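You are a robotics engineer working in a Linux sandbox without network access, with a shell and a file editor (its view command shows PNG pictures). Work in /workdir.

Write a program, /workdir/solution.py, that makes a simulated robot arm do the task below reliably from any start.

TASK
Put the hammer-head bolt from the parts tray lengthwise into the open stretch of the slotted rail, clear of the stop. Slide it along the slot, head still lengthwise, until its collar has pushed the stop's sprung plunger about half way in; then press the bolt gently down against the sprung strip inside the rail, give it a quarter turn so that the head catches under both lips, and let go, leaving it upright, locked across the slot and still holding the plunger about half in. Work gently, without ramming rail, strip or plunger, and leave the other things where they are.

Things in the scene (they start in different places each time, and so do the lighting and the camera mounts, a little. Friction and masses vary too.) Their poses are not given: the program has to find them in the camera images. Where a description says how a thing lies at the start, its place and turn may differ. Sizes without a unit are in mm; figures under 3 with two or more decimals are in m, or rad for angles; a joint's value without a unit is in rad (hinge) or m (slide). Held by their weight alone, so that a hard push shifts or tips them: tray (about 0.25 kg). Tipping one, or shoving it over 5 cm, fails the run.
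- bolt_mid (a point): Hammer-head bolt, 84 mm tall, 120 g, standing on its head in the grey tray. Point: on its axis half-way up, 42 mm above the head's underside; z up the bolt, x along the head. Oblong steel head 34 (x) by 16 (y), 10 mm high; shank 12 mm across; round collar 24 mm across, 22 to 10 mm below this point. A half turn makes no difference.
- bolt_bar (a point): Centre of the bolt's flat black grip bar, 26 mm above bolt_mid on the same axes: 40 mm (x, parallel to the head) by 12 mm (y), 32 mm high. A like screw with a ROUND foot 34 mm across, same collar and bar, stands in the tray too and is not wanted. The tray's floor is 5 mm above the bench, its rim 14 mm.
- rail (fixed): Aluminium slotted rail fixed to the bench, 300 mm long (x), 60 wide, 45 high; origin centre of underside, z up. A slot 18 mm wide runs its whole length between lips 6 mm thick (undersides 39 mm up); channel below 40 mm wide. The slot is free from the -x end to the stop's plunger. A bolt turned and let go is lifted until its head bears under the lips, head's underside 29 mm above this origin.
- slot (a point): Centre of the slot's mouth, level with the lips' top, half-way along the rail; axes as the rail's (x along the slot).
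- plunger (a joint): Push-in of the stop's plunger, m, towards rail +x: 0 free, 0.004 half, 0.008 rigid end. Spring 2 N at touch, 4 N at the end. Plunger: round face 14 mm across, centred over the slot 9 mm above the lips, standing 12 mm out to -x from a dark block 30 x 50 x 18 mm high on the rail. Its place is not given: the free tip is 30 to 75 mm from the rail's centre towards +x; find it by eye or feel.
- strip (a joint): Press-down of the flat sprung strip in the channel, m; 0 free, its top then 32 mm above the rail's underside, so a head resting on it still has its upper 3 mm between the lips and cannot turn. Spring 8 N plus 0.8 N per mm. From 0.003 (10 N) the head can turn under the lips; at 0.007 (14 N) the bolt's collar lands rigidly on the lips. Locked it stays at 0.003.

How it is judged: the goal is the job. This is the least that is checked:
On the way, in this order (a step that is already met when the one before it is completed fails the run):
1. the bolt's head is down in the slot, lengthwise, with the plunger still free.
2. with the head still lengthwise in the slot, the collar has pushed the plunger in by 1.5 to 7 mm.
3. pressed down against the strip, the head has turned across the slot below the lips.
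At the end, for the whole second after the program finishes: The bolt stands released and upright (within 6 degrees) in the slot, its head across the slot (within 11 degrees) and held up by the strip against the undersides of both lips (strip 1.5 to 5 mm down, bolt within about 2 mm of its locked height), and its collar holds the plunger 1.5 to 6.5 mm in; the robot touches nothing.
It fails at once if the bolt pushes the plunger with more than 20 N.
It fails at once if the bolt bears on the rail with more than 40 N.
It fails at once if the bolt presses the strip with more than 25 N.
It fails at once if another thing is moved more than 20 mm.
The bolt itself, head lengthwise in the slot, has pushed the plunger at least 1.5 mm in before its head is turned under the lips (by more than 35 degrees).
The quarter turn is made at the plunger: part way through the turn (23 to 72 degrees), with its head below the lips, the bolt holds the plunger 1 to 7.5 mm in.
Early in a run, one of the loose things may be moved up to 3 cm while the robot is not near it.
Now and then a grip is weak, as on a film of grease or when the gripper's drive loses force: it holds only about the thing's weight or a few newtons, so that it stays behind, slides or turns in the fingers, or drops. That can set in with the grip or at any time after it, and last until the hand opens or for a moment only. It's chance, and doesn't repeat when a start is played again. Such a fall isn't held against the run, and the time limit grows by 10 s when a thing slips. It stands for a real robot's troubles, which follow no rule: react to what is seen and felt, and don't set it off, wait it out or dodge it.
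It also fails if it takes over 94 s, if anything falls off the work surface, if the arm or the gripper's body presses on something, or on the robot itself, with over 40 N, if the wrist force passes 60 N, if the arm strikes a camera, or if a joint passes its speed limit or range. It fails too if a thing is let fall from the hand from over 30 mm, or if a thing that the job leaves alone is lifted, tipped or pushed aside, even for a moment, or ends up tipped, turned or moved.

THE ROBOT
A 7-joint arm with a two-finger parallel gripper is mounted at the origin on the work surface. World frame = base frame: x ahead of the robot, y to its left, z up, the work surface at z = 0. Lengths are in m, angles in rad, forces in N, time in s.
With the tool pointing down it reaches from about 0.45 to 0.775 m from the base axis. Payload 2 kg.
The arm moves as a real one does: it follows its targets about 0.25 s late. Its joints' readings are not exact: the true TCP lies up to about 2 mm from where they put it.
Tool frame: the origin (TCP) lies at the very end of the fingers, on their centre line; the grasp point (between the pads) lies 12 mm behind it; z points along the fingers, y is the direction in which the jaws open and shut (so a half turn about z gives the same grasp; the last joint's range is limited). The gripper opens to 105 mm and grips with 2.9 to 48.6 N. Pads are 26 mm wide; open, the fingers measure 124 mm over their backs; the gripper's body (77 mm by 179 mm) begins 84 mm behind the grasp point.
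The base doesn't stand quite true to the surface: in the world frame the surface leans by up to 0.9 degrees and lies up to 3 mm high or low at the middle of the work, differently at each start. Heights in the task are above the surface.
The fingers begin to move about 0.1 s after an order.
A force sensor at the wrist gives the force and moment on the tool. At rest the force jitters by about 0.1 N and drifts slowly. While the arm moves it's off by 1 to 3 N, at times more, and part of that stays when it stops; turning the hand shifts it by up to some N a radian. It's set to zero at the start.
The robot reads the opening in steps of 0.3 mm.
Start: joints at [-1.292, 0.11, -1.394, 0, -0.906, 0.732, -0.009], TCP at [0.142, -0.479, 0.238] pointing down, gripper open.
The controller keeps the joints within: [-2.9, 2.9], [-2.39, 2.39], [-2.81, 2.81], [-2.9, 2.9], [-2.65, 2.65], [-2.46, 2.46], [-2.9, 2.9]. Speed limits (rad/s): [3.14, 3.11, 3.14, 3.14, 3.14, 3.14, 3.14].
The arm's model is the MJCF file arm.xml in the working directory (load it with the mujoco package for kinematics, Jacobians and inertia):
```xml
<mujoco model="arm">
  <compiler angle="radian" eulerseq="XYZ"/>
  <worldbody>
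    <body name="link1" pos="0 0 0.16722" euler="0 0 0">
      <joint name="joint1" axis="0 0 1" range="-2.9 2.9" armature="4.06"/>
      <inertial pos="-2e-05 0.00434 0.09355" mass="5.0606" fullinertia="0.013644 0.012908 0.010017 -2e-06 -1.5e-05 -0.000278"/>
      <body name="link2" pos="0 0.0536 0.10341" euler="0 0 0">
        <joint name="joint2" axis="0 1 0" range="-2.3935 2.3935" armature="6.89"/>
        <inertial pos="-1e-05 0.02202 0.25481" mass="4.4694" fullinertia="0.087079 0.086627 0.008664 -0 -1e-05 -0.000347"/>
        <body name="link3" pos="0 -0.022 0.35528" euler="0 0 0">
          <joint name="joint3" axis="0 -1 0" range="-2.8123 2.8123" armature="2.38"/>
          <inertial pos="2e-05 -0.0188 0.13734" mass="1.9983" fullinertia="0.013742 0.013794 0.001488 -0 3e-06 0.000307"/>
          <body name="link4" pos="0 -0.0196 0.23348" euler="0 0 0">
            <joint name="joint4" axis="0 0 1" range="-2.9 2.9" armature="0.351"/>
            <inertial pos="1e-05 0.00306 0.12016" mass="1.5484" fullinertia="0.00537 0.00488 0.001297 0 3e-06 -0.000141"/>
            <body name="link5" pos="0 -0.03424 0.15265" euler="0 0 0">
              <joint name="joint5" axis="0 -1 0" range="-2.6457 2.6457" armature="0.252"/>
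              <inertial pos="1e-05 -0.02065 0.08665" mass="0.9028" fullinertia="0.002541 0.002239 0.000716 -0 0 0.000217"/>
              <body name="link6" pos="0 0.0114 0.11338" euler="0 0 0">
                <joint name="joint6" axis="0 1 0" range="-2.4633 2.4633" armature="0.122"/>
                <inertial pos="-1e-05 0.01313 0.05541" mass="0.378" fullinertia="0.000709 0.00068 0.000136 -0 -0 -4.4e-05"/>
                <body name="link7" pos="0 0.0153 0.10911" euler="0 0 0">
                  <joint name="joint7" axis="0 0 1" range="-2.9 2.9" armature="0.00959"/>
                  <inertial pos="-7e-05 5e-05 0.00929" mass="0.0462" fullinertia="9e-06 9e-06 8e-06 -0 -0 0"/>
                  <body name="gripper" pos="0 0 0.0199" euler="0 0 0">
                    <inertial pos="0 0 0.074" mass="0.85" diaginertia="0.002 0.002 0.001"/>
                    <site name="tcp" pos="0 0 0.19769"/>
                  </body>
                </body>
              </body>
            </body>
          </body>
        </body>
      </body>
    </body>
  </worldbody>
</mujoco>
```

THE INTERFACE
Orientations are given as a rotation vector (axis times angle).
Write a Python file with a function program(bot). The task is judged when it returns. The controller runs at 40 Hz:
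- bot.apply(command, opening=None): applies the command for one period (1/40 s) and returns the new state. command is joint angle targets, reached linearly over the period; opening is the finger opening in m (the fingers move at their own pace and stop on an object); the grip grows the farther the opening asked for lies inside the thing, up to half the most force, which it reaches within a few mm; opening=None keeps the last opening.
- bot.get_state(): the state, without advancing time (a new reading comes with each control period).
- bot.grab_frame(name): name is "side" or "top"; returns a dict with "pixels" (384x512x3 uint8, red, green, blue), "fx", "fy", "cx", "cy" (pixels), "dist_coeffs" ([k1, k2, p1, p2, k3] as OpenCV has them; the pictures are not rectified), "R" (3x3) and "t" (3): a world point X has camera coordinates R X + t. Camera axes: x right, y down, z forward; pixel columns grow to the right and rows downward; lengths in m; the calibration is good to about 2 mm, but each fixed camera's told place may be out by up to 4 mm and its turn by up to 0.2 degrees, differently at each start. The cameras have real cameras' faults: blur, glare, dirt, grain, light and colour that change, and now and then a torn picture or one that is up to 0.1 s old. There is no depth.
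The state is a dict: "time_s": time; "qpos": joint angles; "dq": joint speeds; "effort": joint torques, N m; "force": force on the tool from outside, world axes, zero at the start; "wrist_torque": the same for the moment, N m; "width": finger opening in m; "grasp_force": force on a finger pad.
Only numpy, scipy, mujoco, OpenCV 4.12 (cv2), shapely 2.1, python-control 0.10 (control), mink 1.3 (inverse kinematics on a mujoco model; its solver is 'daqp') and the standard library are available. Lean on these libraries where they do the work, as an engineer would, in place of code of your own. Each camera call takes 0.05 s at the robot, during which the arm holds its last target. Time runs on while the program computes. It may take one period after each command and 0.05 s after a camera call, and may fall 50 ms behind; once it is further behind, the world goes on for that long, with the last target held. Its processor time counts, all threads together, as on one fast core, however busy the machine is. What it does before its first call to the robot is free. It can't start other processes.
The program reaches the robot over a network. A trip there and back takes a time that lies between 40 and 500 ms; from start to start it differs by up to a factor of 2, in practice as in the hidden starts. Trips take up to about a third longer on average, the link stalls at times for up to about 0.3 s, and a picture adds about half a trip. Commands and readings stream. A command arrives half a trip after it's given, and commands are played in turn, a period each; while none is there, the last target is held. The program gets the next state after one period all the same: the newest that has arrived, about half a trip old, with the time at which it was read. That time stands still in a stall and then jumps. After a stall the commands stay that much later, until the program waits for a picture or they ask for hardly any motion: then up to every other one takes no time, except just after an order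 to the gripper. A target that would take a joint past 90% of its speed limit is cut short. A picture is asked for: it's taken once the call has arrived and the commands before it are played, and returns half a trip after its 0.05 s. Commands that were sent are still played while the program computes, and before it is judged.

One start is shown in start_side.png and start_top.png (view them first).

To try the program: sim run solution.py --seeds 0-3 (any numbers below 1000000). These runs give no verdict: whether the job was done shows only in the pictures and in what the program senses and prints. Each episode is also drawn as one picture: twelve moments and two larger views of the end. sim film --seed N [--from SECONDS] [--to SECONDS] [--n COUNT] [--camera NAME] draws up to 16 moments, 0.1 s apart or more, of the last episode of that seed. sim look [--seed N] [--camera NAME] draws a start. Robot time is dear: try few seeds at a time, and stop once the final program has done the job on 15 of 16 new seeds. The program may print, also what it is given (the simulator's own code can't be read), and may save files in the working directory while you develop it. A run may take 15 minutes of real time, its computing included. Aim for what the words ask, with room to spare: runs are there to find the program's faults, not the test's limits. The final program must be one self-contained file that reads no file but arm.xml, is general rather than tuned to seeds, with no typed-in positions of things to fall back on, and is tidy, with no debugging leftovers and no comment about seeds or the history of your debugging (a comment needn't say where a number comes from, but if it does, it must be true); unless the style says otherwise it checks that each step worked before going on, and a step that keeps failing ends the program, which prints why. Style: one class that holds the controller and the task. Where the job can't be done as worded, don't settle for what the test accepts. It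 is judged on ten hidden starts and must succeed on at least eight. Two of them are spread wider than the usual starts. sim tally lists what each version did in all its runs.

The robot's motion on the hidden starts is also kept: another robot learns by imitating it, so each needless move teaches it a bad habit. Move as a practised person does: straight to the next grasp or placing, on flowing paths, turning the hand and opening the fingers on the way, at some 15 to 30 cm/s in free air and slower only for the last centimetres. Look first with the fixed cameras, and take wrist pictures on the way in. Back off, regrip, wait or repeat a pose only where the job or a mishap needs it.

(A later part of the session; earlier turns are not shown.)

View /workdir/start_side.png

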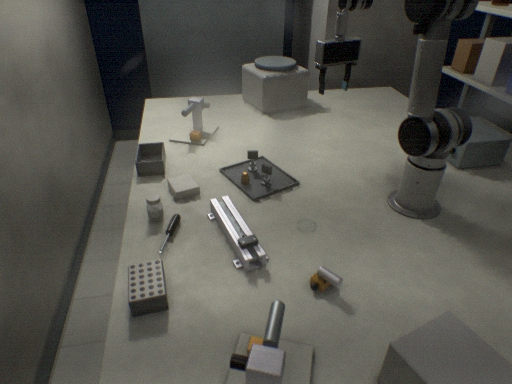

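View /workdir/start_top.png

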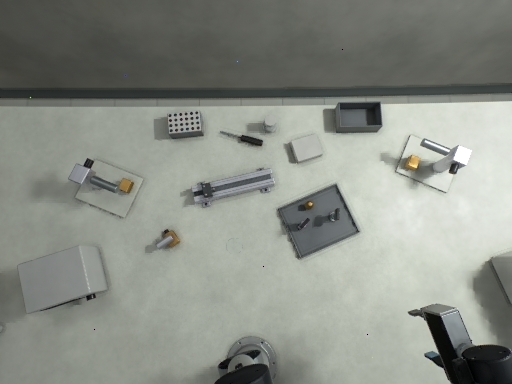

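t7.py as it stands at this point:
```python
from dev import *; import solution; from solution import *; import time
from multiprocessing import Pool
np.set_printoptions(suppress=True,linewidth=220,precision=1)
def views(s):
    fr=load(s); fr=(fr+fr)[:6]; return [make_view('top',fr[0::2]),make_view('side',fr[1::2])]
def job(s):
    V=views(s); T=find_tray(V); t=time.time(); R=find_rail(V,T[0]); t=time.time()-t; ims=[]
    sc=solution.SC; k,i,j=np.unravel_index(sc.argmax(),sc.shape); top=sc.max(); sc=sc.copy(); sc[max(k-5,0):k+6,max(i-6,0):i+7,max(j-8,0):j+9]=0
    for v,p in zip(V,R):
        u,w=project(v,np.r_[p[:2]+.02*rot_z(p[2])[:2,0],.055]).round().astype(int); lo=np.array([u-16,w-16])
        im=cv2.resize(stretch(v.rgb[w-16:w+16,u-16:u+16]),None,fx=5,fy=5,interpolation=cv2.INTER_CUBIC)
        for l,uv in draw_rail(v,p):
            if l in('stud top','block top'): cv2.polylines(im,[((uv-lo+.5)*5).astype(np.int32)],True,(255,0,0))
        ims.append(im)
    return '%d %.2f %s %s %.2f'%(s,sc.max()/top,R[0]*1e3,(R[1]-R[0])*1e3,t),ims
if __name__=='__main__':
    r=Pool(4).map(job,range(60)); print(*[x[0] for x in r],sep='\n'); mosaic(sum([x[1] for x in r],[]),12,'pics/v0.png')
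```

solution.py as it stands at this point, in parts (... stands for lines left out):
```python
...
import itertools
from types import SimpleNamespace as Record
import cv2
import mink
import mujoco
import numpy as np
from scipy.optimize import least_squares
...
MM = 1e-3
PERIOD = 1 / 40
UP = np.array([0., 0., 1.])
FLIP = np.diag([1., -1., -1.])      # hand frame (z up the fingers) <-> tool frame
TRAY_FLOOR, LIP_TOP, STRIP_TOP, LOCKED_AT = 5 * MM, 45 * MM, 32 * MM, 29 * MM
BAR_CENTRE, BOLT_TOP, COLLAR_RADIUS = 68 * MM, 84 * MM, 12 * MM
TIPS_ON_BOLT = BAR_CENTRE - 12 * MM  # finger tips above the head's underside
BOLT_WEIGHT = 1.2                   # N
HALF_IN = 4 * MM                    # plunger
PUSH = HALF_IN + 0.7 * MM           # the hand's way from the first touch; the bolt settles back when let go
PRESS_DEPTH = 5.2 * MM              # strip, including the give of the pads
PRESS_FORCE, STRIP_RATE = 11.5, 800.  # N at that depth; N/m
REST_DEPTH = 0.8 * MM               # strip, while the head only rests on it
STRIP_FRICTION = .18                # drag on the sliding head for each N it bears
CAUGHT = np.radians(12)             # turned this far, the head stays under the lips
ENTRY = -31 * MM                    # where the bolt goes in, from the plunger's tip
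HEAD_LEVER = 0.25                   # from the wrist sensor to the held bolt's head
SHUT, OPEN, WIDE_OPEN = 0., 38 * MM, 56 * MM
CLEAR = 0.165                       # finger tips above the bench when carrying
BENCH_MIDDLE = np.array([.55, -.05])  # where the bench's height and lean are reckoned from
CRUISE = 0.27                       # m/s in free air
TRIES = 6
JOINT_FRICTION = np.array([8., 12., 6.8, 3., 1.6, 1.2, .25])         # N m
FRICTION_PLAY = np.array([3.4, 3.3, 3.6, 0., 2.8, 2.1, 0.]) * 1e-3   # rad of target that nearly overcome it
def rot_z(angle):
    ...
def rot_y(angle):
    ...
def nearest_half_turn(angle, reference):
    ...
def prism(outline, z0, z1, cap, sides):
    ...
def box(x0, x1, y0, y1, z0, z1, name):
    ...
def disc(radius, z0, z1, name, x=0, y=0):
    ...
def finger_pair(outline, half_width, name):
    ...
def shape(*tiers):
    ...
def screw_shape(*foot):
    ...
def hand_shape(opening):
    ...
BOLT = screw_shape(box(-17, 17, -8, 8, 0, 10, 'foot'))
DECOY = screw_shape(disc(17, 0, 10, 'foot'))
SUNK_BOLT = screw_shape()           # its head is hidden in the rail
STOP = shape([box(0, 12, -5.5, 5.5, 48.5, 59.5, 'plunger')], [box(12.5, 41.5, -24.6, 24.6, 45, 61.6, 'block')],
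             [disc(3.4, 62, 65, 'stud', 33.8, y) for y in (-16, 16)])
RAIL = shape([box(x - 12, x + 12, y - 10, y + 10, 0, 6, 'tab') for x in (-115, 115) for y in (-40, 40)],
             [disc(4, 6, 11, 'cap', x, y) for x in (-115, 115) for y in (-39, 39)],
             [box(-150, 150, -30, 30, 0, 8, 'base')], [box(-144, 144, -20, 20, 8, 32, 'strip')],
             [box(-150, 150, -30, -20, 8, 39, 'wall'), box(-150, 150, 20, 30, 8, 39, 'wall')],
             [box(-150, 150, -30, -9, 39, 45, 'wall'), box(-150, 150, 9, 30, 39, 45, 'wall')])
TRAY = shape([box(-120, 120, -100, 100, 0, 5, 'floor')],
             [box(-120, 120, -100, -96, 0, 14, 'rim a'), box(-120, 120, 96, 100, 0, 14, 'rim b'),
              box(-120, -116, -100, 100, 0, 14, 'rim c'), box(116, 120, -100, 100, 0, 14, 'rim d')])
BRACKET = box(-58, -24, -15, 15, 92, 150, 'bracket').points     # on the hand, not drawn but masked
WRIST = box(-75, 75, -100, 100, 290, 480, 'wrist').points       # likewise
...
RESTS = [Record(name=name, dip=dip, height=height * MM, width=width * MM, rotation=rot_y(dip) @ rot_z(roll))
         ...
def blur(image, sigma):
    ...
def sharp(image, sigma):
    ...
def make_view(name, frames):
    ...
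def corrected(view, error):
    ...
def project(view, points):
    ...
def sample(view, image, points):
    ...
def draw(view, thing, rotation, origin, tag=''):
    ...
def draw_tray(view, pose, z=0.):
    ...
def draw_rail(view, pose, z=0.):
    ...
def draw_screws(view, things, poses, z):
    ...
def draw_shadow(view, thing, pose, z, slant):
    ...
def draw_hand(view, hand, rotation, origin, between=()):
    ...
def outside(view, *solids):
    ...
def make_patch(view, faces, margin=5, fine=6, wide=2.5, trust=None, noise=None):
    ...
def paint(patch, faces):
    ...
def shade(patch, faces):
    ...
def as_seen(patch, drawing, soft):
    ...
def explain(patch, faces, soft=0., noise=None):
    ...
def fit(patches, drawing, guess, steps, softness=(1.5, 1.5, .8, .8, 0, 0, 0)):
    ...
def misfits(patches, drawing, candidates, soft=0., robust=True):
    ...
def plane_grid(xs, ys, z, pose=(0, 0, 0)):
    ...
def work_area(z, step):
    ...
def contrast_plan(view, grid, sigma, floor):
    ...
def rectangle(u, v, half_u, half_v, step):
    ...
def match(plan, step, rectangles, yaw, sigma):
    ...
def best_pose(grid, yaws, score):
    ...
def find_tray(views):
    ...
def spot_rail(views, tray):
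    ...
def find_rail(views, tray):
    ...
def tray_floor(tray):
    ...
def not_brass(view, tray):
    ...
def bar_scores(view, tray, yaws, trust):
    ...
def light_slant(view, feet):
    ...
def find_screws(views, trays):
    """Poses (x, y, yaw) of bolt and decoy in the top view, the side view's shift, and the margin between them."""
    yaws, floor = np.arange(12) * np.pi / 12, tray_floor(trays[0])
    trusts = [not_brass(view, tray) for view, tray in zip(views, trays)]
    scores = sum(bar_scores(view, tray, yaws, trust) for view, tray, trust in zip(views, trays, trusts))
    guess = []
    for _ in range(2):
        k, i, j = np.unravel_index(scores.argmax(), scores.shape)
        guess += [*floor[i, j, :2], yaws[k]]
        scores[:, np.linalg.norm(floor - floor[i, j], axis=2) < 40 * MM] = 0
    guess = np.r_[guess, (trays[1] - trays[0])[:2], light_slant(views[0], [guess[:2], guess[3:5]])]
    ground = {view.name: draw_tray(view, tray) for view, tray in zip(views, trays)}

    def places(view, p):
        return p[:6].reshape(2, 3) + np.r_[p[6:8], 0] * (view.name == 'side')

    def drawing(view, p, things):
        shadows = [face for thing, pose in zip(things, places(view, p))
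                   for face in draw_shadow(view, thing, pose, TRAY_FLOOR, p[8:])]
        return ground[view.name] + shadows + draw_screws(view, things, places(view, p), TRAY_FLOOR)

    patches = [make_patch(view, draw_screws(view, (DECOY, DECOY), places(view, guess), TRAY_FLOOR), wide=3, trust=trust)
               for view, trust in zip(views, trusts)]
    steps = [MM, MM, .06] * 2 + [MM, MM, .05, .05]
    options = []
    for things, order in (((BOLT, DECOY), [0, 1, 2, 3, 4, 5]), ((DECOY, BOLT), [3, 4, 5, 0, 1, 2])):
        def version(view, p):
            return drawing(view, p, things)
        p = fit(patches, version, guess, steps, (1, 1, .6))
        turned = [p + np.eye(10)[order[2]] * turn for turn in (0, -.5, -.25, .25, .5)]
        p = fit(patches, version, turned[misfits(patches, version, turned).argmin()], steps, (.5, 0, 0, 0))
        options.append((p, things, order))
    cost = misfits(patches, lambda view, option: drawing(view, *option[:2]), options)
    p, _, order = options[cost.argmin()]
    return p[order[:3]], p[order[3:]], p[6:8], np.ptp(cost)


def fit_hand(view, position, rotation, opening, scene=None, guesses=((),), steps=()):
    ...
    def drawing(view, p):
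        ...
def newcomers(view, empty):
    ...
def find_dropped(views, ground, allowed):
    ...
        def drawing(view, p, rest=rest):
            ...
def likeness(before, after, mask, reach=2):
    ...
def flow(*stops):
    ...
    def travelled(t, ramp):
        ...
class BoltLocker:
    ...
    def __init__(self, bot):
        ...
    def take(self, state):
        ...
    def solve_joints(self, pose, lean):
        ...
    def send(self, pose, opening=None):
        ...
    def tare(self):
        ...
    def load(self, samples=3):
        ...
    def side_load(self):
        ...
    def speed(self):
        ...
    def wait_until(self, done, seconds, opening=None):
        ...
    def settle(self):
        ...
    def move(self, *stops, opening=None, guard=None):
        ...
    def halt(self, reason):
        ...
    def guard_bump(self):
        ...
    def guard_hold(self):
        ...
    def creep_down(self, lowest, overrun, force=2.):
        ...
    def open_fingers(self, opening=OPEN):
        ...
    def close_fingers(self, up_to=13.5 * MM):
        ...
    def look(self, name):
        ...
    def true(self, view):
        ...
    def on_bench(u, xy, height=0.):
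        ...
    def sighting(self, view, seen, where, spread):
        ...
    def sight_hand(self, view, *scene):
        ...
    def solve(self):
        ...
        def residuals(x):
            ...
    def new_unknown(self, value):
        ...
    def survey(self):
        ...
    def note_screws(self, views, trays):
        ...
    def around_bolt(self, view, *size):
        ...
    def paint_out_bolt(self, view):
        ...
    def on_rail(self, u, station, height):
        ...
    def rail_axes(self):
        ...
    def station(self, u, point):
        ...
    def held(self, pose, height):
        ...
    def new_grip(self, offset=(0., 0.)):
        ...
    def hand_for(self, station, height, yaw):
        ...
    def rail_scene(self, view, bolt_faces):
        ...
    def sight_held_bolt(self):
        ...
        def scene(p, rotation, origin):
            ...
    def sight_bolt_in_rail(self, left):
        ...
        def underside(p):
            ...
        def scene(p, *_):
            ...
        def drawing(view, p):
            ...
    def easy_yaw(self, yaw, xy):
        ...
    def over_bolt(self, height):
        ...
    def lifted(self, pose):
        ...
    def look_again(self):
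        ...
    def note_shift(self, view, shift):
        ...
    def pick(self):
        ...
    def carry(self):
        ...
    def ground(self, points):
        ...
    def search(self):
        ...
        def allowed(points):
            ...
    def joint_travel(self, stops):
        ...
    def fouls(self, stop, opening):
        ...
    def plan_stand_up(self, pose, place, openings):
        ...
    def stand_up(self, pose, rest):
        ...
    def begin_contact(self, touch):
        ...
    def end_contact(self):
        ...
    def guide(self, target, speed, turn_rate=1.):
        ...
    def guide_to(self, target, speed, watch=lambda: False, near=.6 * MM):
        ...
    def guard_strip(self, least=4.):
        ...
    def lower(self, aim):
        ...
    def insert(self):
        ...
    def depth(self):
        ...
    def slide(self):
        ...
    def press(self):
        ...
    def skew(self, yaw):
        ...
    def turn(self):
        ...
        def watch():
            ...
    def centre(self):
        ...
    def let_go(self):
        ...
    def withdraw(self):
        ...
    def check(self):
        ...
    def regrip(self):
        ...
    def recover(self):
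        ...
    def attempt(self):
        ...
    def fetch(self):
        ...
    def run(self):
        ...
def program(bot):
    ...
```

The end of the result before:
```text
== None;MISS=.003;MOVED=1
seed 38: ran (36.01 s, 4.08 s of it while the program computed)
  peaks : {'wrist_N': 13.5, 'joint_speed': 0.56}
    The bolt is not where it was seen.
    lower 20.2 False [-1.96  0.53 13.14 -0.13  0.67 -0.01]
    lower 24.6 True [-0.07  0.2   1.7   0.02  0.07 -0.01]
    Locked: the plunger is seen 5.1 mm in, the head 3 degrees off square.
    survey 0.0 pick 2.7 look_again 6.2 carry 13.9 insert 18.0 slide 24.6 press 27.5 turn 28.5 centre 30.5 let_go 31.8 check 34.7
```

```bash
cd /workdir; export OMP_NUM_THREADS=1 OPENBLAS_NUM_THREADS=1; md5sum solution.py; sim run solution.py --seeds 200-207 | sed 's/(forces smoothed.*limit)//'
```

```text
855d9594c4661dd68505d20aee27e185  solution.py
seed 200: ran (25.86 s, 2.77 s of it while the program computed)
  peaks : {'wrist_N': 11.4, 'joint_speed': 0.56}
  printed:
    The bolt has shifted in the fingers.
    Locked: the plunger is seen 3.9 mm in, the head 5 degrees off square.
seed 201: ran (26.94 s, 2.65 s of it while the program computed)
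  peaks : {'wrist_N': 11.8, 'joint_speed': 0.56}
  printed:
    Locked: the plunger is seen 3.0 mm in, the head 1 degrees off square.
seed 202: ran (26.42 s, 2.73 s of it while the program computed)
  peaks : {'wrist_N': 11.68, 'joint_speed': 0.56}
  printed:
    Locked: the plunger is seen 4.9 mm in, the head 1 degrees off square.
seed 203: ran (28.04 s, 2.87 s of it while the program computed)
  peaks : {'wrist_N': 11.99, 'joint_speed': 0.56}
  printed:
    The bolt has shifted in the fingers.
    Locked: the plunger is seen 4.4 mm in, the head 0 degrees off square.
seed 204: ran (26.4 s, 2.42 s of it while the program computed)
  peaks : {'wrist_N': 11.59, 'joint_speed': 0.56}
  printed:
    Locked: the plunger is seen 3.6 mm in, the head 2 degrees off square.
seed 205: ran (24.82 s, 2.37 s of it while the program computed)
  peaks : {'wrist_N': 11.5, 'joint_speed': 0.56}
  printed:
    Locked: the plunger is seen 3.5 mm in, the head 2 degrees off square.
seed 206: ran (27.67 s, 2.89 s of it while the program computed)
  peaks : {'wrist_N': 11.74, 'joint_speed': 0.56}
  printed:
    Locked: the plunger is seen 3.8 mm in, the head 2 degrees off square.
seed 207: ran (27.26 s, 2.55 s of it while the program computed)
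  peaks : {'wrist_N': 11.39, 'joint_speed': 0.56}
  printed:
    Locked: the plunger is seen 4.9 mm in, the head 4 degrees off square.
seed 200 drawn, picture: /workdir/pics/film_120_200.png
seed 201 drawn, picture: /workdir/pics/film_120_201.png
seed 202 drawn, picture: /workdir/pics/film_120_202.png
seed 203 drawn, picture: /workdir/pics/film_120_203.png
seed 204 drawn, picture: /workdir/pics/film_120_204.png
seed 205 drawn, picture: /workdir/pics/film_120_205.png
seed 206 drawn, picture: /workdir/pics/film_120_206.png
seed 207 drawn, picture: /workdir/pics/film_120_207.png
8 run
```

```bash
cd /workdir; export OMP_NUM_THREADS=1 OPENBLAS_NUM_THREADS=1; sim run solution.py --seeds 208-215 | sed 's/(forces smoothed.*limit)//'
```

```text
seed 208: ran (32.14 s, 3.02 s of it while the program computed)
  peaks : {'wrist_N': 11.86, 'joint_speed': 0.56}
  printed:
    At 8.5 s: the bolt has slipped out of the fingers.
    Locked: the plunger is seen 3.1 mm in, the head 3 degrees off square.
seed 209: ran (28.54 s, 2.72 s of it while the program computed)
  peaks : {'wrist_N': 11.59, 'joint_speed': 0.56}
  printed:
    Locked: the plunger is seen 4.2 mm in, the head 2 degrees off square.
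seed 210: ran (28.67 s, 3.05 s of it while the program computed)
  peaks : {'wrist_N': 11.39, 'joint_speed': 0.56}
  printed:
    Locked: the plunger is seen 4.1 mm in, the head 0 degrees off square.
seed 211: ran (31.21 s, 2.84 s of it while the program computed)
  peaks : {'wrist_N': 11.96, 'joint_speed': 0.56}
  printed:
    At 7.9 s: the bolt has slipped out of the fingers.
    Locked: the plunger is seen 3.4 mm in, the head 0 degrees off square.
seed 212: ran (26.91 s, 2.57 s of it while the program computed)
  peaks : {'wrist_N': 11.34, 'joint_speed': 0.56}
  printed:
    Locked: the plunger is seen 3.9 mm in, the head 6 degrees off square.
seed 213: ran (26.59 s, 2.71 s of it while the program computed)
  peaks : {'wrist_N': 11.55, 'joint_speed': 0.56}
  printed:
    Locked: the plunger is seen 3.4 mm in, the head 3 degrees off square.
seed 214: stopped at 94.01 s: out of time (94.01 s, 4.41 s of it while the program computed)
  peaks : {'wrist_N': 14.34, 'joint_speed': 0.23}
  printed:
    At 27.9 s: the head does not go into the slot.
    At 46.9 s: the head does not go into the slot.
    At 65.4 s: the head does not go into the slot.
    At 84.3 s: the head does not go into the slot.
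seed 215: ran (26.64 s, 2.86 s of it while the program computed)
  peaks : {'wrist_N': 11.52, 'joint_speed': 0.56}
  printed:
    Locked: the plunger is seen 4.0 mm in, the head 1 degrees off square.
seed 208 drawn, picture: /workdir/pics/film_128_208.png
seed 209 drawn, picture: /workdir/pics/film_128_209.png
seed 210 drawn, picture: /workdir/pics/film_128_210.png
seed 211 drawn, picture: /workdir/pics/film_128_211.png
seed 212 drawn, picture: /workdir/pics/film_128_212.png
seed 213 drawn, picture: /workdir/pics/film_128_213.png
seed 214 drawn, picture: /workdir/pics/film_128_214.png
seed 215 drawn, picture: /workdir/pics/film_128_215.png
8 run
```

View /workdir/pics/film_128_214.png

```bash
cd /workdir; cat cap.py dev.py; sim look --seed 214 --camera top; sim look --help | head -20
```

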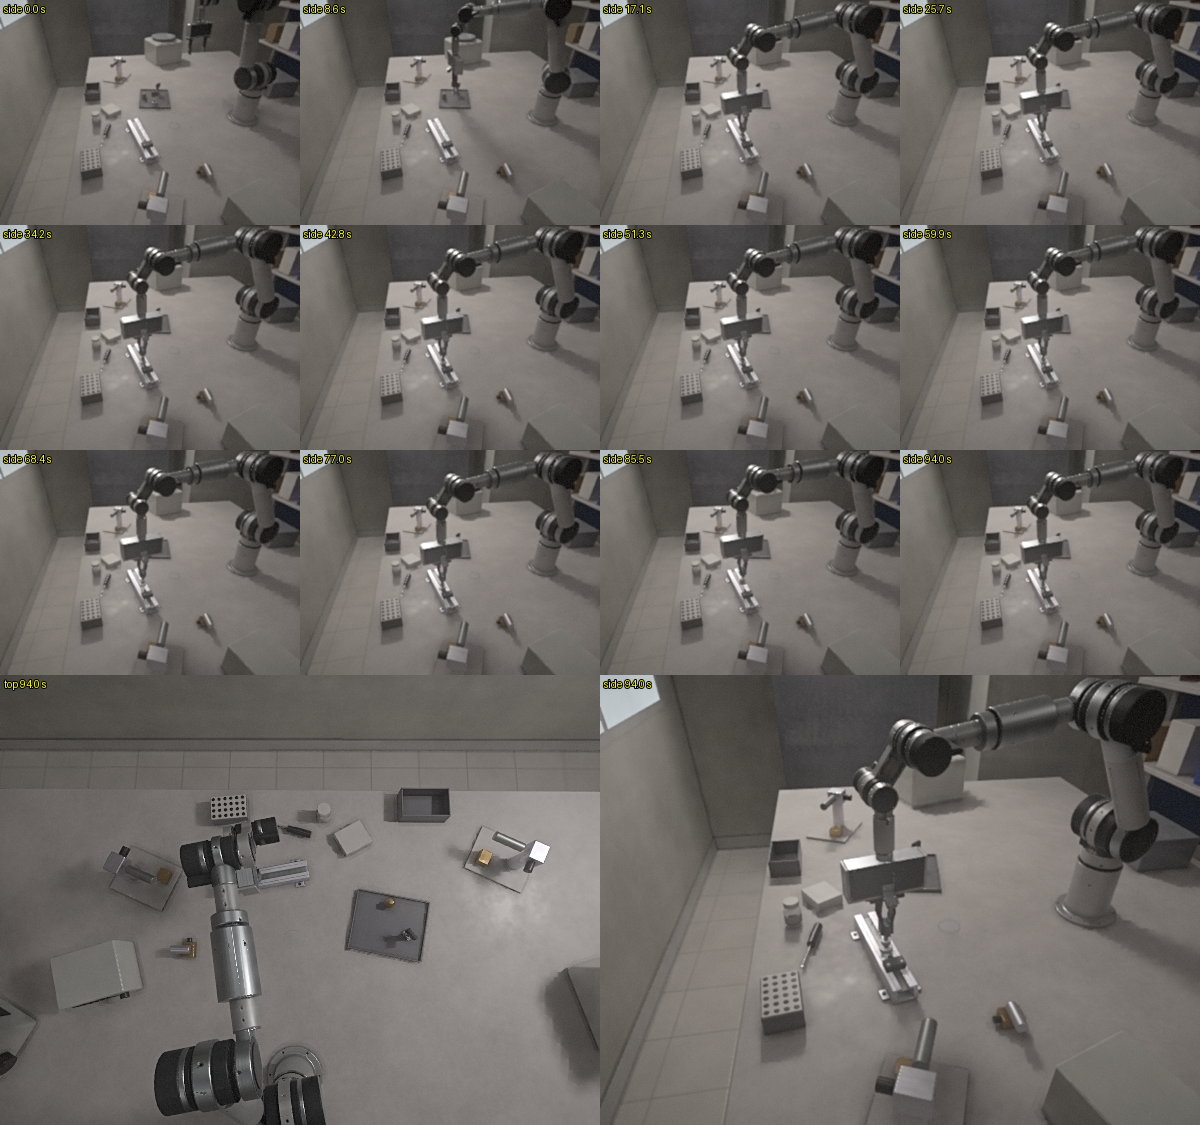

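```text
import pickle, numpy as np, time, os
def program(bot):
    fr=[]
    for i in range(3):
        for n in ("top","side"):
            f=bot.grab_frame(n); f['name']=n; fr.append(f)
    fn='data/f%d.pkl'%os.getpid()
    print(fn,bot.get_state()['time_s'])
    pickle.dump(fr,open(fn,'wb'))
import pickle,cv2,numpy as np,glob
def load(s): return pickle.load(open('data/s%02d.pkl'%s,'rb'))
def proj(f,X):
    X=np.asarray(X,float); K=np.array([[f['fx'],0,f['cx']],[0,f['fy'],f['cy']],[0,0,1]])
    return cv2.projectPoints(X.reshape(-1,3),cv2.Rodrigues(f['R'])[0],f['t'],K,f['dist_coeffs'])[0].reshape(X.shape[:-1]+(2,))
def stretch(im):
    im=im.astype(np.float32); lo,hi=np.percentile(im,[0.2,85]); return np.clip((im-lo)/(hi-lo)*230,0,255).astype(np.uint8)
def mosaic(ims,n,fn):
    ims=list(ims)
    while len(ims)%n: ims.append(ims[0]*0)
    cv2.imwrite(fn,np.vstack([np.hstack(ims[i:i+n]) for i in range(0,len(ims),n)])[...,::-1])
import mujoco
_m=mujoco.MjModel.from_xml_path('arm.xml'); _d=mujoco.MjData(_m)
def fk(q):
    _d.qpos[:]=q; mujoco.mj_kinematics(_m,_d); return _d.site_xpos[0].copy(),_d.site_xmat[0].reshape(3,3)@np.diag([1.,-1,-1])
Q0=np.array([-1.292, 0.1106, -1.3945, 0, -0.906, 0.7317, -0.009])
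picture: /workdir/pics/look_2.png
usage: sim look [-h] [--seed SEED] [--camera CAMERA]

options:
  -h, --help       show this help message and exit
  --seed SEED
  --camera CAMERA
```

```bash
cd /workdir; export OMP_NUM_THREADS=1 OPENBLAS_NUM_THREADS=1; sim run cap.py --seeds 214 > cap2.log; mv $(grep -o 'data/f[0-9]*.pkl' cap2.log) data/s214.pkl
cat > t14.py <<'E'
from t7 import *
import sys
ims=[]
for s in map(int,sys.argv[1:]):
    V=views(s); T=find_tray(V); b,d,sh,m=find_screws(V,T); print(s,b*1e3,d*1e3,sh*1e3,m,[r*1e3 for r in find_rail(V,T[0])])
    for v,o in zip(V,(0,sh)):
      for p,th in ((b,BOLT),(d,DECOY)):
        u,w=project(v,np.r_[p[:2]+o,.04]).round().astype(int); lo0=np.array([u-17,w-17])
        x=v.rgb[w-17:w+17,u-17:u+17]; lo,hi=x.min(),np.median(x)*1.7
        im=cv2.resize(np.clip((x-lo)/(hi-lo)*255,0,255).astype(np.uint8),None,fx=11,fy=11,interpolation=cv2.INTER_CUBIC); ims.append(im.copy())
        for l,uv in draw_screws(v,[th],[np.r_[p[:2]+o,p[2]]],.005):
            if 'bar' in l or 'foot top' in l: cv2.polylines(im,[((uv-lo0+.5)*11).astype(np.int32)],True,(255,0,0))
        ims.append(im)
mosaic(ims,4,'pics/v0.png')
E
python t14.py 214
```

View /workdir/pics/v0.png

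```text
214 [ 480.7 -243.1   77.9] [ 435.1 -355.4  800.1] [7.4 8.9] 147.16543579101562 [array([ 608.3,  164.6, 1770.3,   51.1]), array([ 613.1,  164.5, 1777.5,   51. ])]
```

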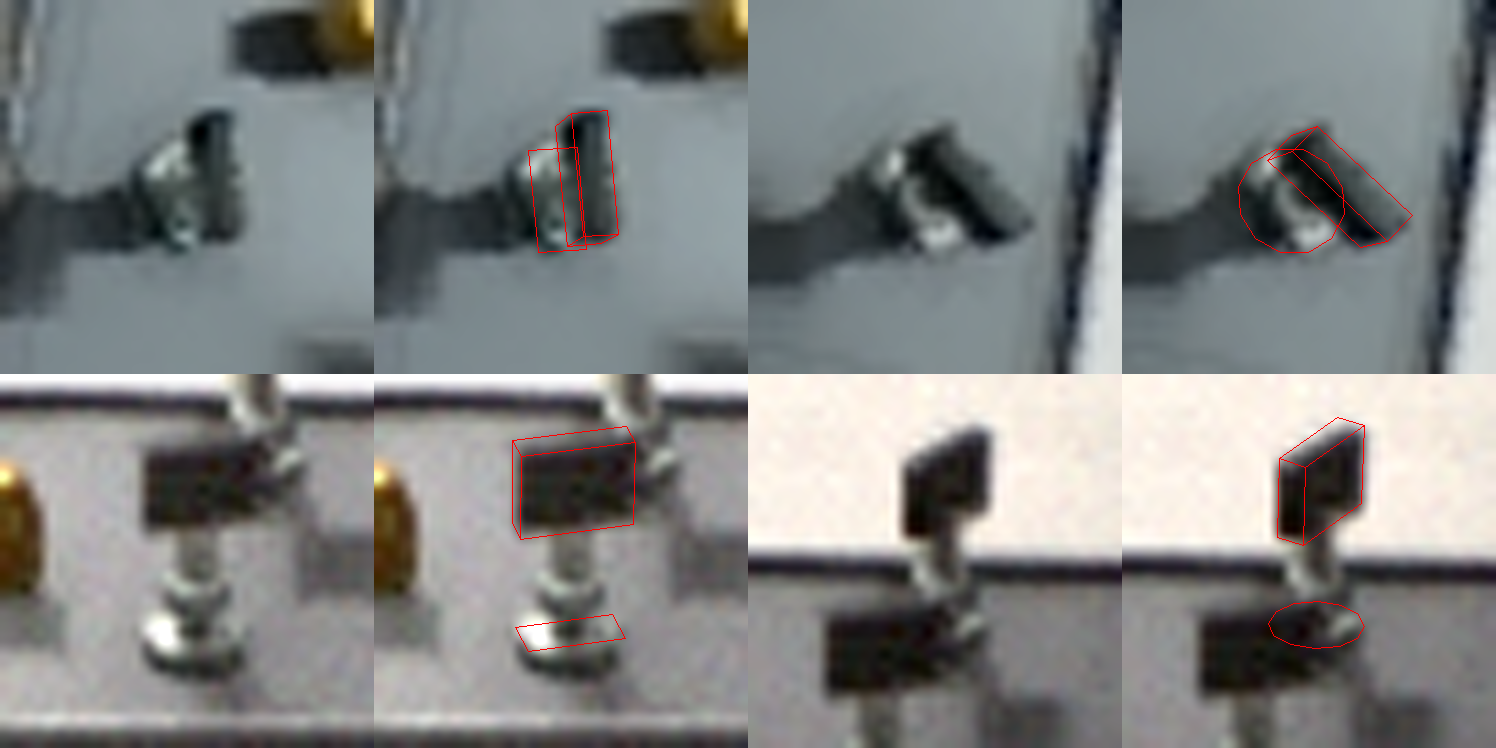

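```bash
cd /workdir; export OMP_NUM_THREADS=1 OPENBLAS_NUM_THREADS=1
cat > t15.py <<'E'
from t7 import *
import sys,inspect
src=inspect.getsource(find_screws).replace("    p, _, order = options","    global DBG; DBG=(patches,drawing,options,guess)\n    p, _, order = options")
exec(src)
ims=[]
for s in map(int,sys.argv[1:]):
    V=views(s); T=find_tray(V); find_screws(V,T); patches,drawing,options,guess=DBG
    print(s,'guess',guess*1e3,'trays',T)
    for o in options: print(o[0]*1e3)
    for pa in patches:
        print(pa.view.name,misfits([pa],lambda v,o:drawing(v,*o[:2]),options),pa.noise)
        nz=pa.noise; row=[pa.image]
        for o in options:
            f=drawing(pa.view,*o[:2]); explain(pa,f,0,nz); d=blur(shade(pa,f),.5); row+=[d+np.median(pa.image-d),pa.rest.reshape(d.shape)*2+100]
            print({k:int(pa.tones[i]-pa.tones[pa.index['floor top']]) for k,i in pa.index.items() if k[0] in '01s'})
        for r in row:
            r=cv2.resize(np.clip(r*1.3,0,255).astype(np.uint8),None,fx=7,fy=7,interpolation=cv2.INTER_NEAREST); c=np.zeros((420,380,3),np.uint8); r=r[:420,:380]; c[:r.shape[0],:r.shape[1]]=r[...,None]; ims.append(c)
mosaic(ims,5,'pics/v0.png')
E
python t15.py 214
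```

View /workdir/pics/v0.png

```text
214 guess [ 432.9 -354.7  785.4  479.7 -243.3    0.     8.8    9.3 -138.9  787.8] trays [array([ 0.5, -0.3,  1.4]), array([ 0.5, -0.3,  1.4])]
[ 435.  -354.7  784.3  481.  -242.9   57.7    7.3    8.5 -204.1  779.3]
[ 435.1 -355.4  800.1  480.7 -243.1   77.9    7.4    8.9 -200.4  787.1]
top [6194.9 6059.7] 3.8493621
{'shadow': -47, '0 foot top': 32, '0 foot +x': -66, '0 foot +y': -95, '0 shank top': -15, '0 shank side': -29, '0 collar top': 17, '0 collar side': -95, '0 bar top': -66, '0 bar +x': -80, '0 bar +y': -99, '1 foot top': -32, '1 foot side': -80, '1 shank top': -15, '1 shank side': -41, '1 collar top': -13, '1 collar side': -85, '1 bar top': -69, '1 bar +y': -60, '1 bar -x': -67, '0 foot side': -15, '1 foot +y': -15, '1 foot -x': -15}
{'shadow': -49, '0 foot top': -22, '0 foot +x': -7, '0 foot +y': -7, '0 shank top': -11, '0 shank side': -52, '0 collar top': 23, '0 collar side': -86, '0 bar top': -64, '0 bar +x': -83, '0 bar +y': -102, '1 foot top': 45, '1 foot side': -7, '1 shank top': -7, '1 shank side': -34, '1 collar top': -14, '1 collar side': -82, '1 bar top': -67, '1 bar +y': -60, '1 bar -x': -66, '0 foot side': -82, '1 foot +y': -11, '1 foot -x': -15}
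side [2466.4 2454.3] 4.1596017
{'shadow': -20, '0 foot top': 30, '0 foot +x': 55, '0 foot +y': -41, '0 shank top': 62, '0 shank side': -41, '0 collar top': 16, '0 collar side': -35, '0 bar top': -26, '0 bar +x': -62, '0 bar +y': -58, '1 foot top': 17, '1 foot side': -45, '1 shank top': 55, '1 shank side': -38, '1 collar top': 4, '1 collar side': -30, '1 bar top': -32, '1 bar +x': -34, '1 bar +y': -61, '0 foot side': 55, '1 foot +x': 55, '1 foot +y': 55, '1 foot -x': 55, '1 bar -x': -41}
{'shadow': -20, '0 foot top': -13, '0 foot +x': 55, '0 foot +y': 55, '0 shank top': 55, '0 shank side': -39, '0 collar top': 11, '0 collar side': -34, '0 bar top': -24, '0 bar +x': -62, '0 bar +y': -58, '1 foot top': 46, '1 foot side': 55, '1 shank top': 62, '1 shank side': -40, '1 collar top': 5, '1 collar side': -31, '1 bar top': -34, '1 bar +x': -38, '1 bar +y': -63, '0 foot side': -45, '1 foot +x': -50, '1 foot +y': -32, '1 foot -x': 55, '1 bar -x': -44}
```

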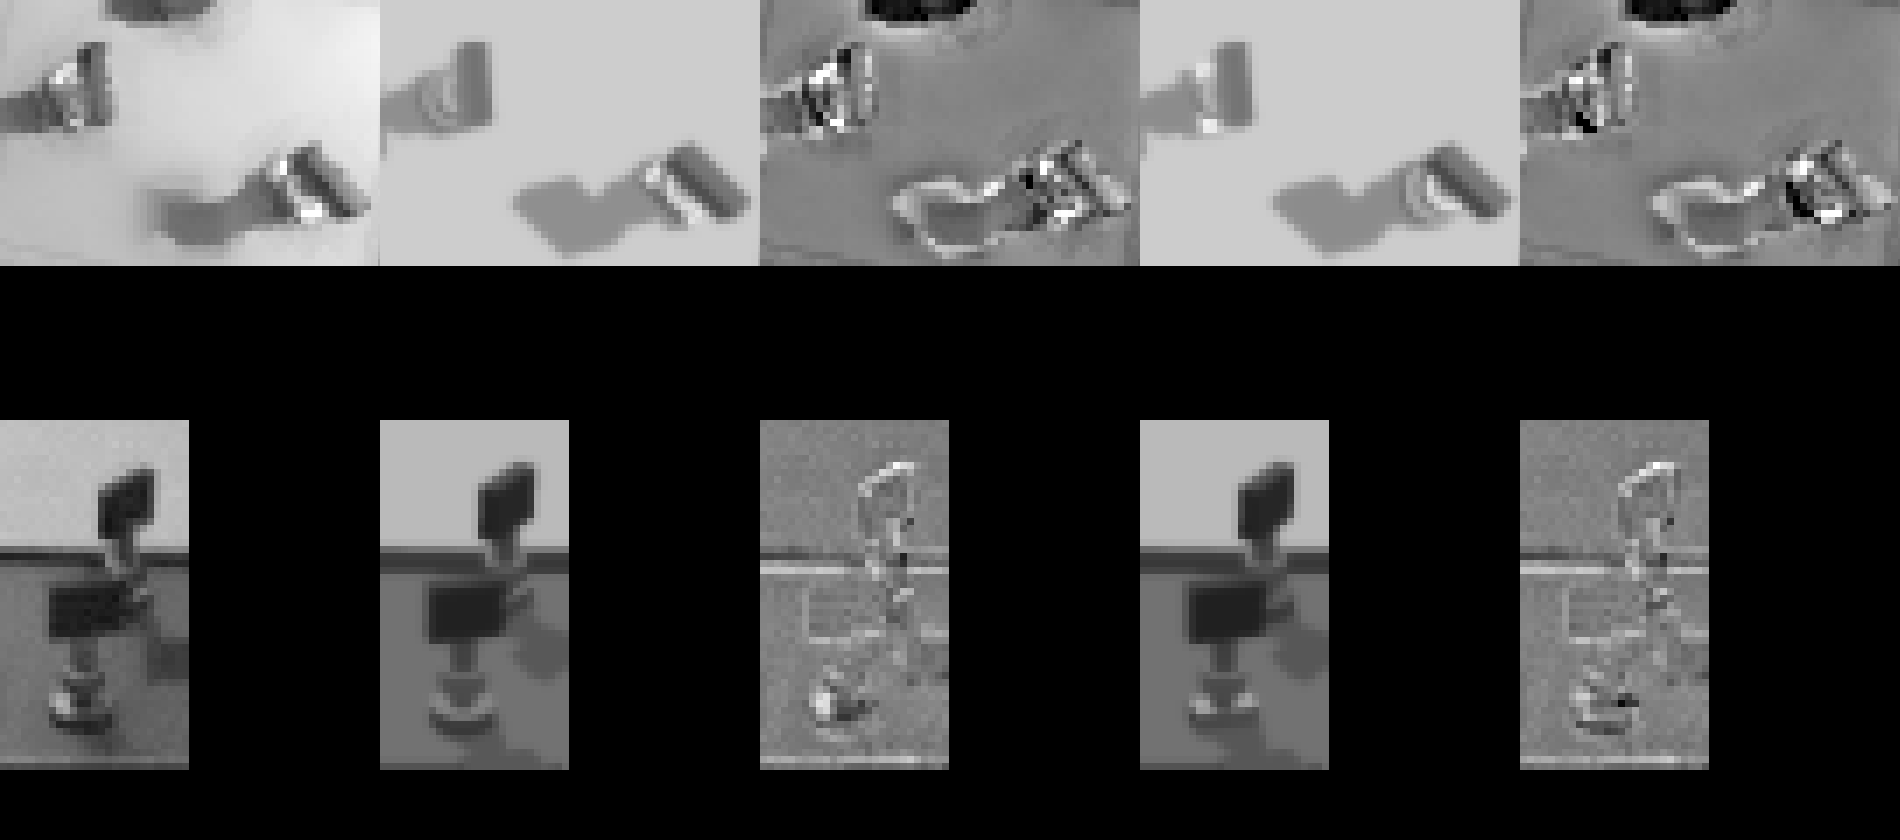

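```bash
cd /workdir; export OMP_NUM_THREADS=1 OPENBLAS_NUM_THREADS=1; sim run cap.py --seeds 300-359 > cap2.log
python - <<'F'
import re,os
for blk in re.split(r'\n(?=seed \d+:)','\n'+open('cap2.log').read()):
    m=re.search(r'seed (\d+):.*?(data/f\d+.pkl)',blk,re.S)
    if m: os.rename(m[2],'data/s%d.pkl'%int(m[1]))
F
cat > t16.py <<'E'
from t7 import *
import inspect,pickle
src=inspect.getsource(find_screws).replace("    p, _, order = options","    global DBG; DBG=(patches,[[drawing(pa.view,*o[:2]) for pa in patches] for o in options],[o[0] for o in options],cost)\n    p, _, order = options")
exec(src)
def job(s):
    V=views(s); T=find_tray(V); find_screws(V,T); R=find_rail(V,T[0])
    for pa in DBG[0]: pa.view=pa.basis=pa.solver=None
    return s,DBG,(R[1]-R[0])*1e3
if __name__=='__main__':
    r=Pool(4).map(job,[*range(60),214,*range(300,360)]); pickle.dump(r,open('hyp.pkl','wb'))
    print(sorted((round(np.ptp(x[1][3])),x[0]) for x in r)[:20]); print(np.abs([x[2] for x in r]).max(0))
E
python t16.py
```

```text
[(37, 342), (111, 321), (121, 45), (125, 319), (126, 42), (145, 333), (147, 214), (149, 8), (183, 346), (184, 336), (186, 330), (190, 309), (193, 24), (200, 48), (201, 58), (201, 331), (225, 332), (228, 54), (231, 3), (237, 349)]
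[11.6 18.3 14.6  7.7]
```

```bash
cd /workdir; export OMP_NUM_THREADS=1 OPENBLAS_NUM_THREADS=1
cat > t17.py <<'E'
from t7 import *
import pickle,itertools
H=pickle.load(open('hyp.pkl','rb')); tr=pickle.load(open('truth.pkl','rb'))
def truth(s,D):
    if s<60: return int(np.linalg.norm(D[2][0][:2]-tr[s][0][:2])>.02)
    return D[3].argmin()^(s==214)
def score(pa,faces,nz,gl,edge,wide,nu=4):
    canvas=paint(pa,faces); n=len(pa.index)+1
    cover=np.bincount(pa.owner*n+canvas.ravel(),minlength=pa.image.size*n)/pa.fine**2
    cover=blur(cover.reshape(*pa.image.shape,n)[...,1:].astype(np.float32),.5)
    steel=np.array([any(w in l for w in('foot','shank','collar')) for l in pa.index],np.float32)
    basis=sharp(cover,wide).reshape(-1,n-1); seen=sharp(pa.image,wide).ravel()
    d=blur(shade(pa,faces),.5); g=np.hypot(*np.gradient(d))
    var=(nz**2+(gl*np.median(pa.image))**2*(cover@steel)+(edge*g)**2).ravel()
    t=pa.trust.ravel(); w=t/var
    for _ in range(3):
        W=basis.T*w; tones=np.linalg.solve(W@basis+.001*np.eye(n-1),W@seen); r=seen-basis@tones; w=t/(var+r*r/nu)
    return t@(np.log(var)+(nu+1)*np.log1p(r*r/var/nu))
P=list(itertools.product((.0,.1,.2,.35),(.15,.4),(3,6)))
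def job(h):
    s,D,_=h; k=truth(s,D); out=np.zeros((len(P),2))
    for j,pa in enumerate(D[0]):
        explain(pa,D[1][0][j]); nz=pa.noise
        for i in (0,1):
            explain(pa,D[1][i][j])
            out[:,j]+=np.array([score(pa,D[1][i][j],nz,*p) for p in P])*(-1 if i==k else 1)
    return out
if __name__=='__main__':
    r=np.array(Pool(4).map(job,H)); S=[h[0] for h in H]
    for i,p in enumerate(P):
        m=r[:,i].sum(1); o=m.argsort()[:6]; print(p,'med %.0f z %.2f'%(np.median(m),m.mean()/m.std()),'top<0',(r[:,i,0]<0).sum(),'side<0',(r[:,i,1]<0).sum(),[(S[k],round(m[k])) for k in o])
E
python t17.py; python t14.py 342 321 319 333
```

View /workdir/pics/v0.png

```text
(0.0, 0.15, 3) med 305 z 2.37 top<0 7 side<0 3 [(214, -122), (342, 30), (42, 80), (45, 87), (333, 95), (330, 116)]
(0.0, 0.15, 6) med 305 z 2.06 top<0 14 side<0 4 [(214, -115), (330, 21), (42, 33), (309, 37), (321, 55), (312, 58)]
(0.0, 0.4, 3) med 268 z 2.44 top<0 6 side<0 4 [(214, -96), (342, 49), (330, 69), (332, 79), (333, 81), (42, 84)]
(0.0, 0.4, 6) med 276 z 2.10 top<0 11 side<0 5 [(214, -105), (330, -1), (309, 14), (42, 26), (321, 40), (333, 70)]
(0.1, 0.15, 3) med 207 z 2.39 top<0 4 side<0 2 [(214, -72), (333, -1), (332, 9), (330, 50), (42, 55), (321, 77)]
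(0.1, 0.15, 6) med 193 z 1.90 top<0 13 side<0 5 [(214, -88), (333, -38), (330, -32), (321, 1), (332, 19), (58, 45)]
(0.1, 0.4, 3) med 187 z 2.45 top<0 4 side<0 2 [(214, -43), (332, 1), (333, 9), (330, 46), (357, 53), (42, 53)]
(0.1, 0.4, 6) med 180 z 1.92 top<0 12 side<0 6 [(214, -69), (330, -29), (333, -11), (321, -4), (332, 20), (309, 30)]
(0.2, 0.15, 3) med 155 z 2.14 top<0 6 side<0 5 [(332, -49), (333, -45), (214, -34), (16, 5), (357, 5), (330, 10)]
(0.2, 0.15, 6) med 150 z 1.64 top<0 13 side<0 6 [(333, -93), (330, -61), (214, -55), (332, -54), (16, -33), (357, -19)]
(0.2, 0.4, 3) med 141 z 2.20 top<0 6 side<0 3 [(332, -36), (333, -29), (214, -23), (357, -9), (16, 5), (330, 17)]
(0.2, 0.4, 6) med 144 z 1.66 top<0 13 side<0 7 [(333, -66), (330, -53), (214, -48), (332, -41), (357, -30), (16, -30)]
(0.35, 0.15, 3) med 122 z 1.84 top<0 7 side<0 12 [(332, -78), (333, -67), (357, -43), (16, -36), (214, -16), (330, -10)]
(0.35, 0.15, 6) med 126 z 1.40 top<0 14 side<0 11 [(333, -122), (332, -112), (16, -88), (330, -75), (357, -72), (3, -38)]
(0.35, 0.4, 3) med 116 z 1.86 top<0 7 side<0 14 [(332, -58), (357, -53), (333, -49), (16, -32), (214, -16), (330, 0)]
(0.35, 0.4, 6) med 118 z 1.42 top<0 13 side<0 8 [(333, -98), (332, -92), (16, -82), (357, -80), (330, -66), (3, -41)]
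342 [ 516.7 -129.9  371.6] [ 620.6 -190.9  680.5] [-0.3  8.4] 36.784149169921875 [array([ 549.5,  271. , 1381.1,   51.1]), array([ 551.3,  279.4, 1374.3,   51.1])]
321 [ 585.2 -327.8 2111.5] [ 575.1 -390.7  -78.8] [3.8 0.1] 111.10899353027344 [array([ 543.3,  138. , 1680.8,   54.5]), array([ 542.5,  130.7, 1677.7,   53.2])]
319 [ 632.4 -319.1 1545.6] [ 549.8 -328.5 1880.3] [3.6 6.8] 125.39190673828125 [array([ 606.6,  118.5, 1457.7,   46.1]), array([ 607.9,  117.6, 1457.5,   46. ])]
333 [ 534.6 -316.9 -148.1] [ 470.9 -246.9 -173. ] [1.6 5.9] 145.43426513671875 [array([ 557.2,  247.6, 1718.5,   74.2]), array([ 555.5,  243.4, 1728.4,   73.4])]
```

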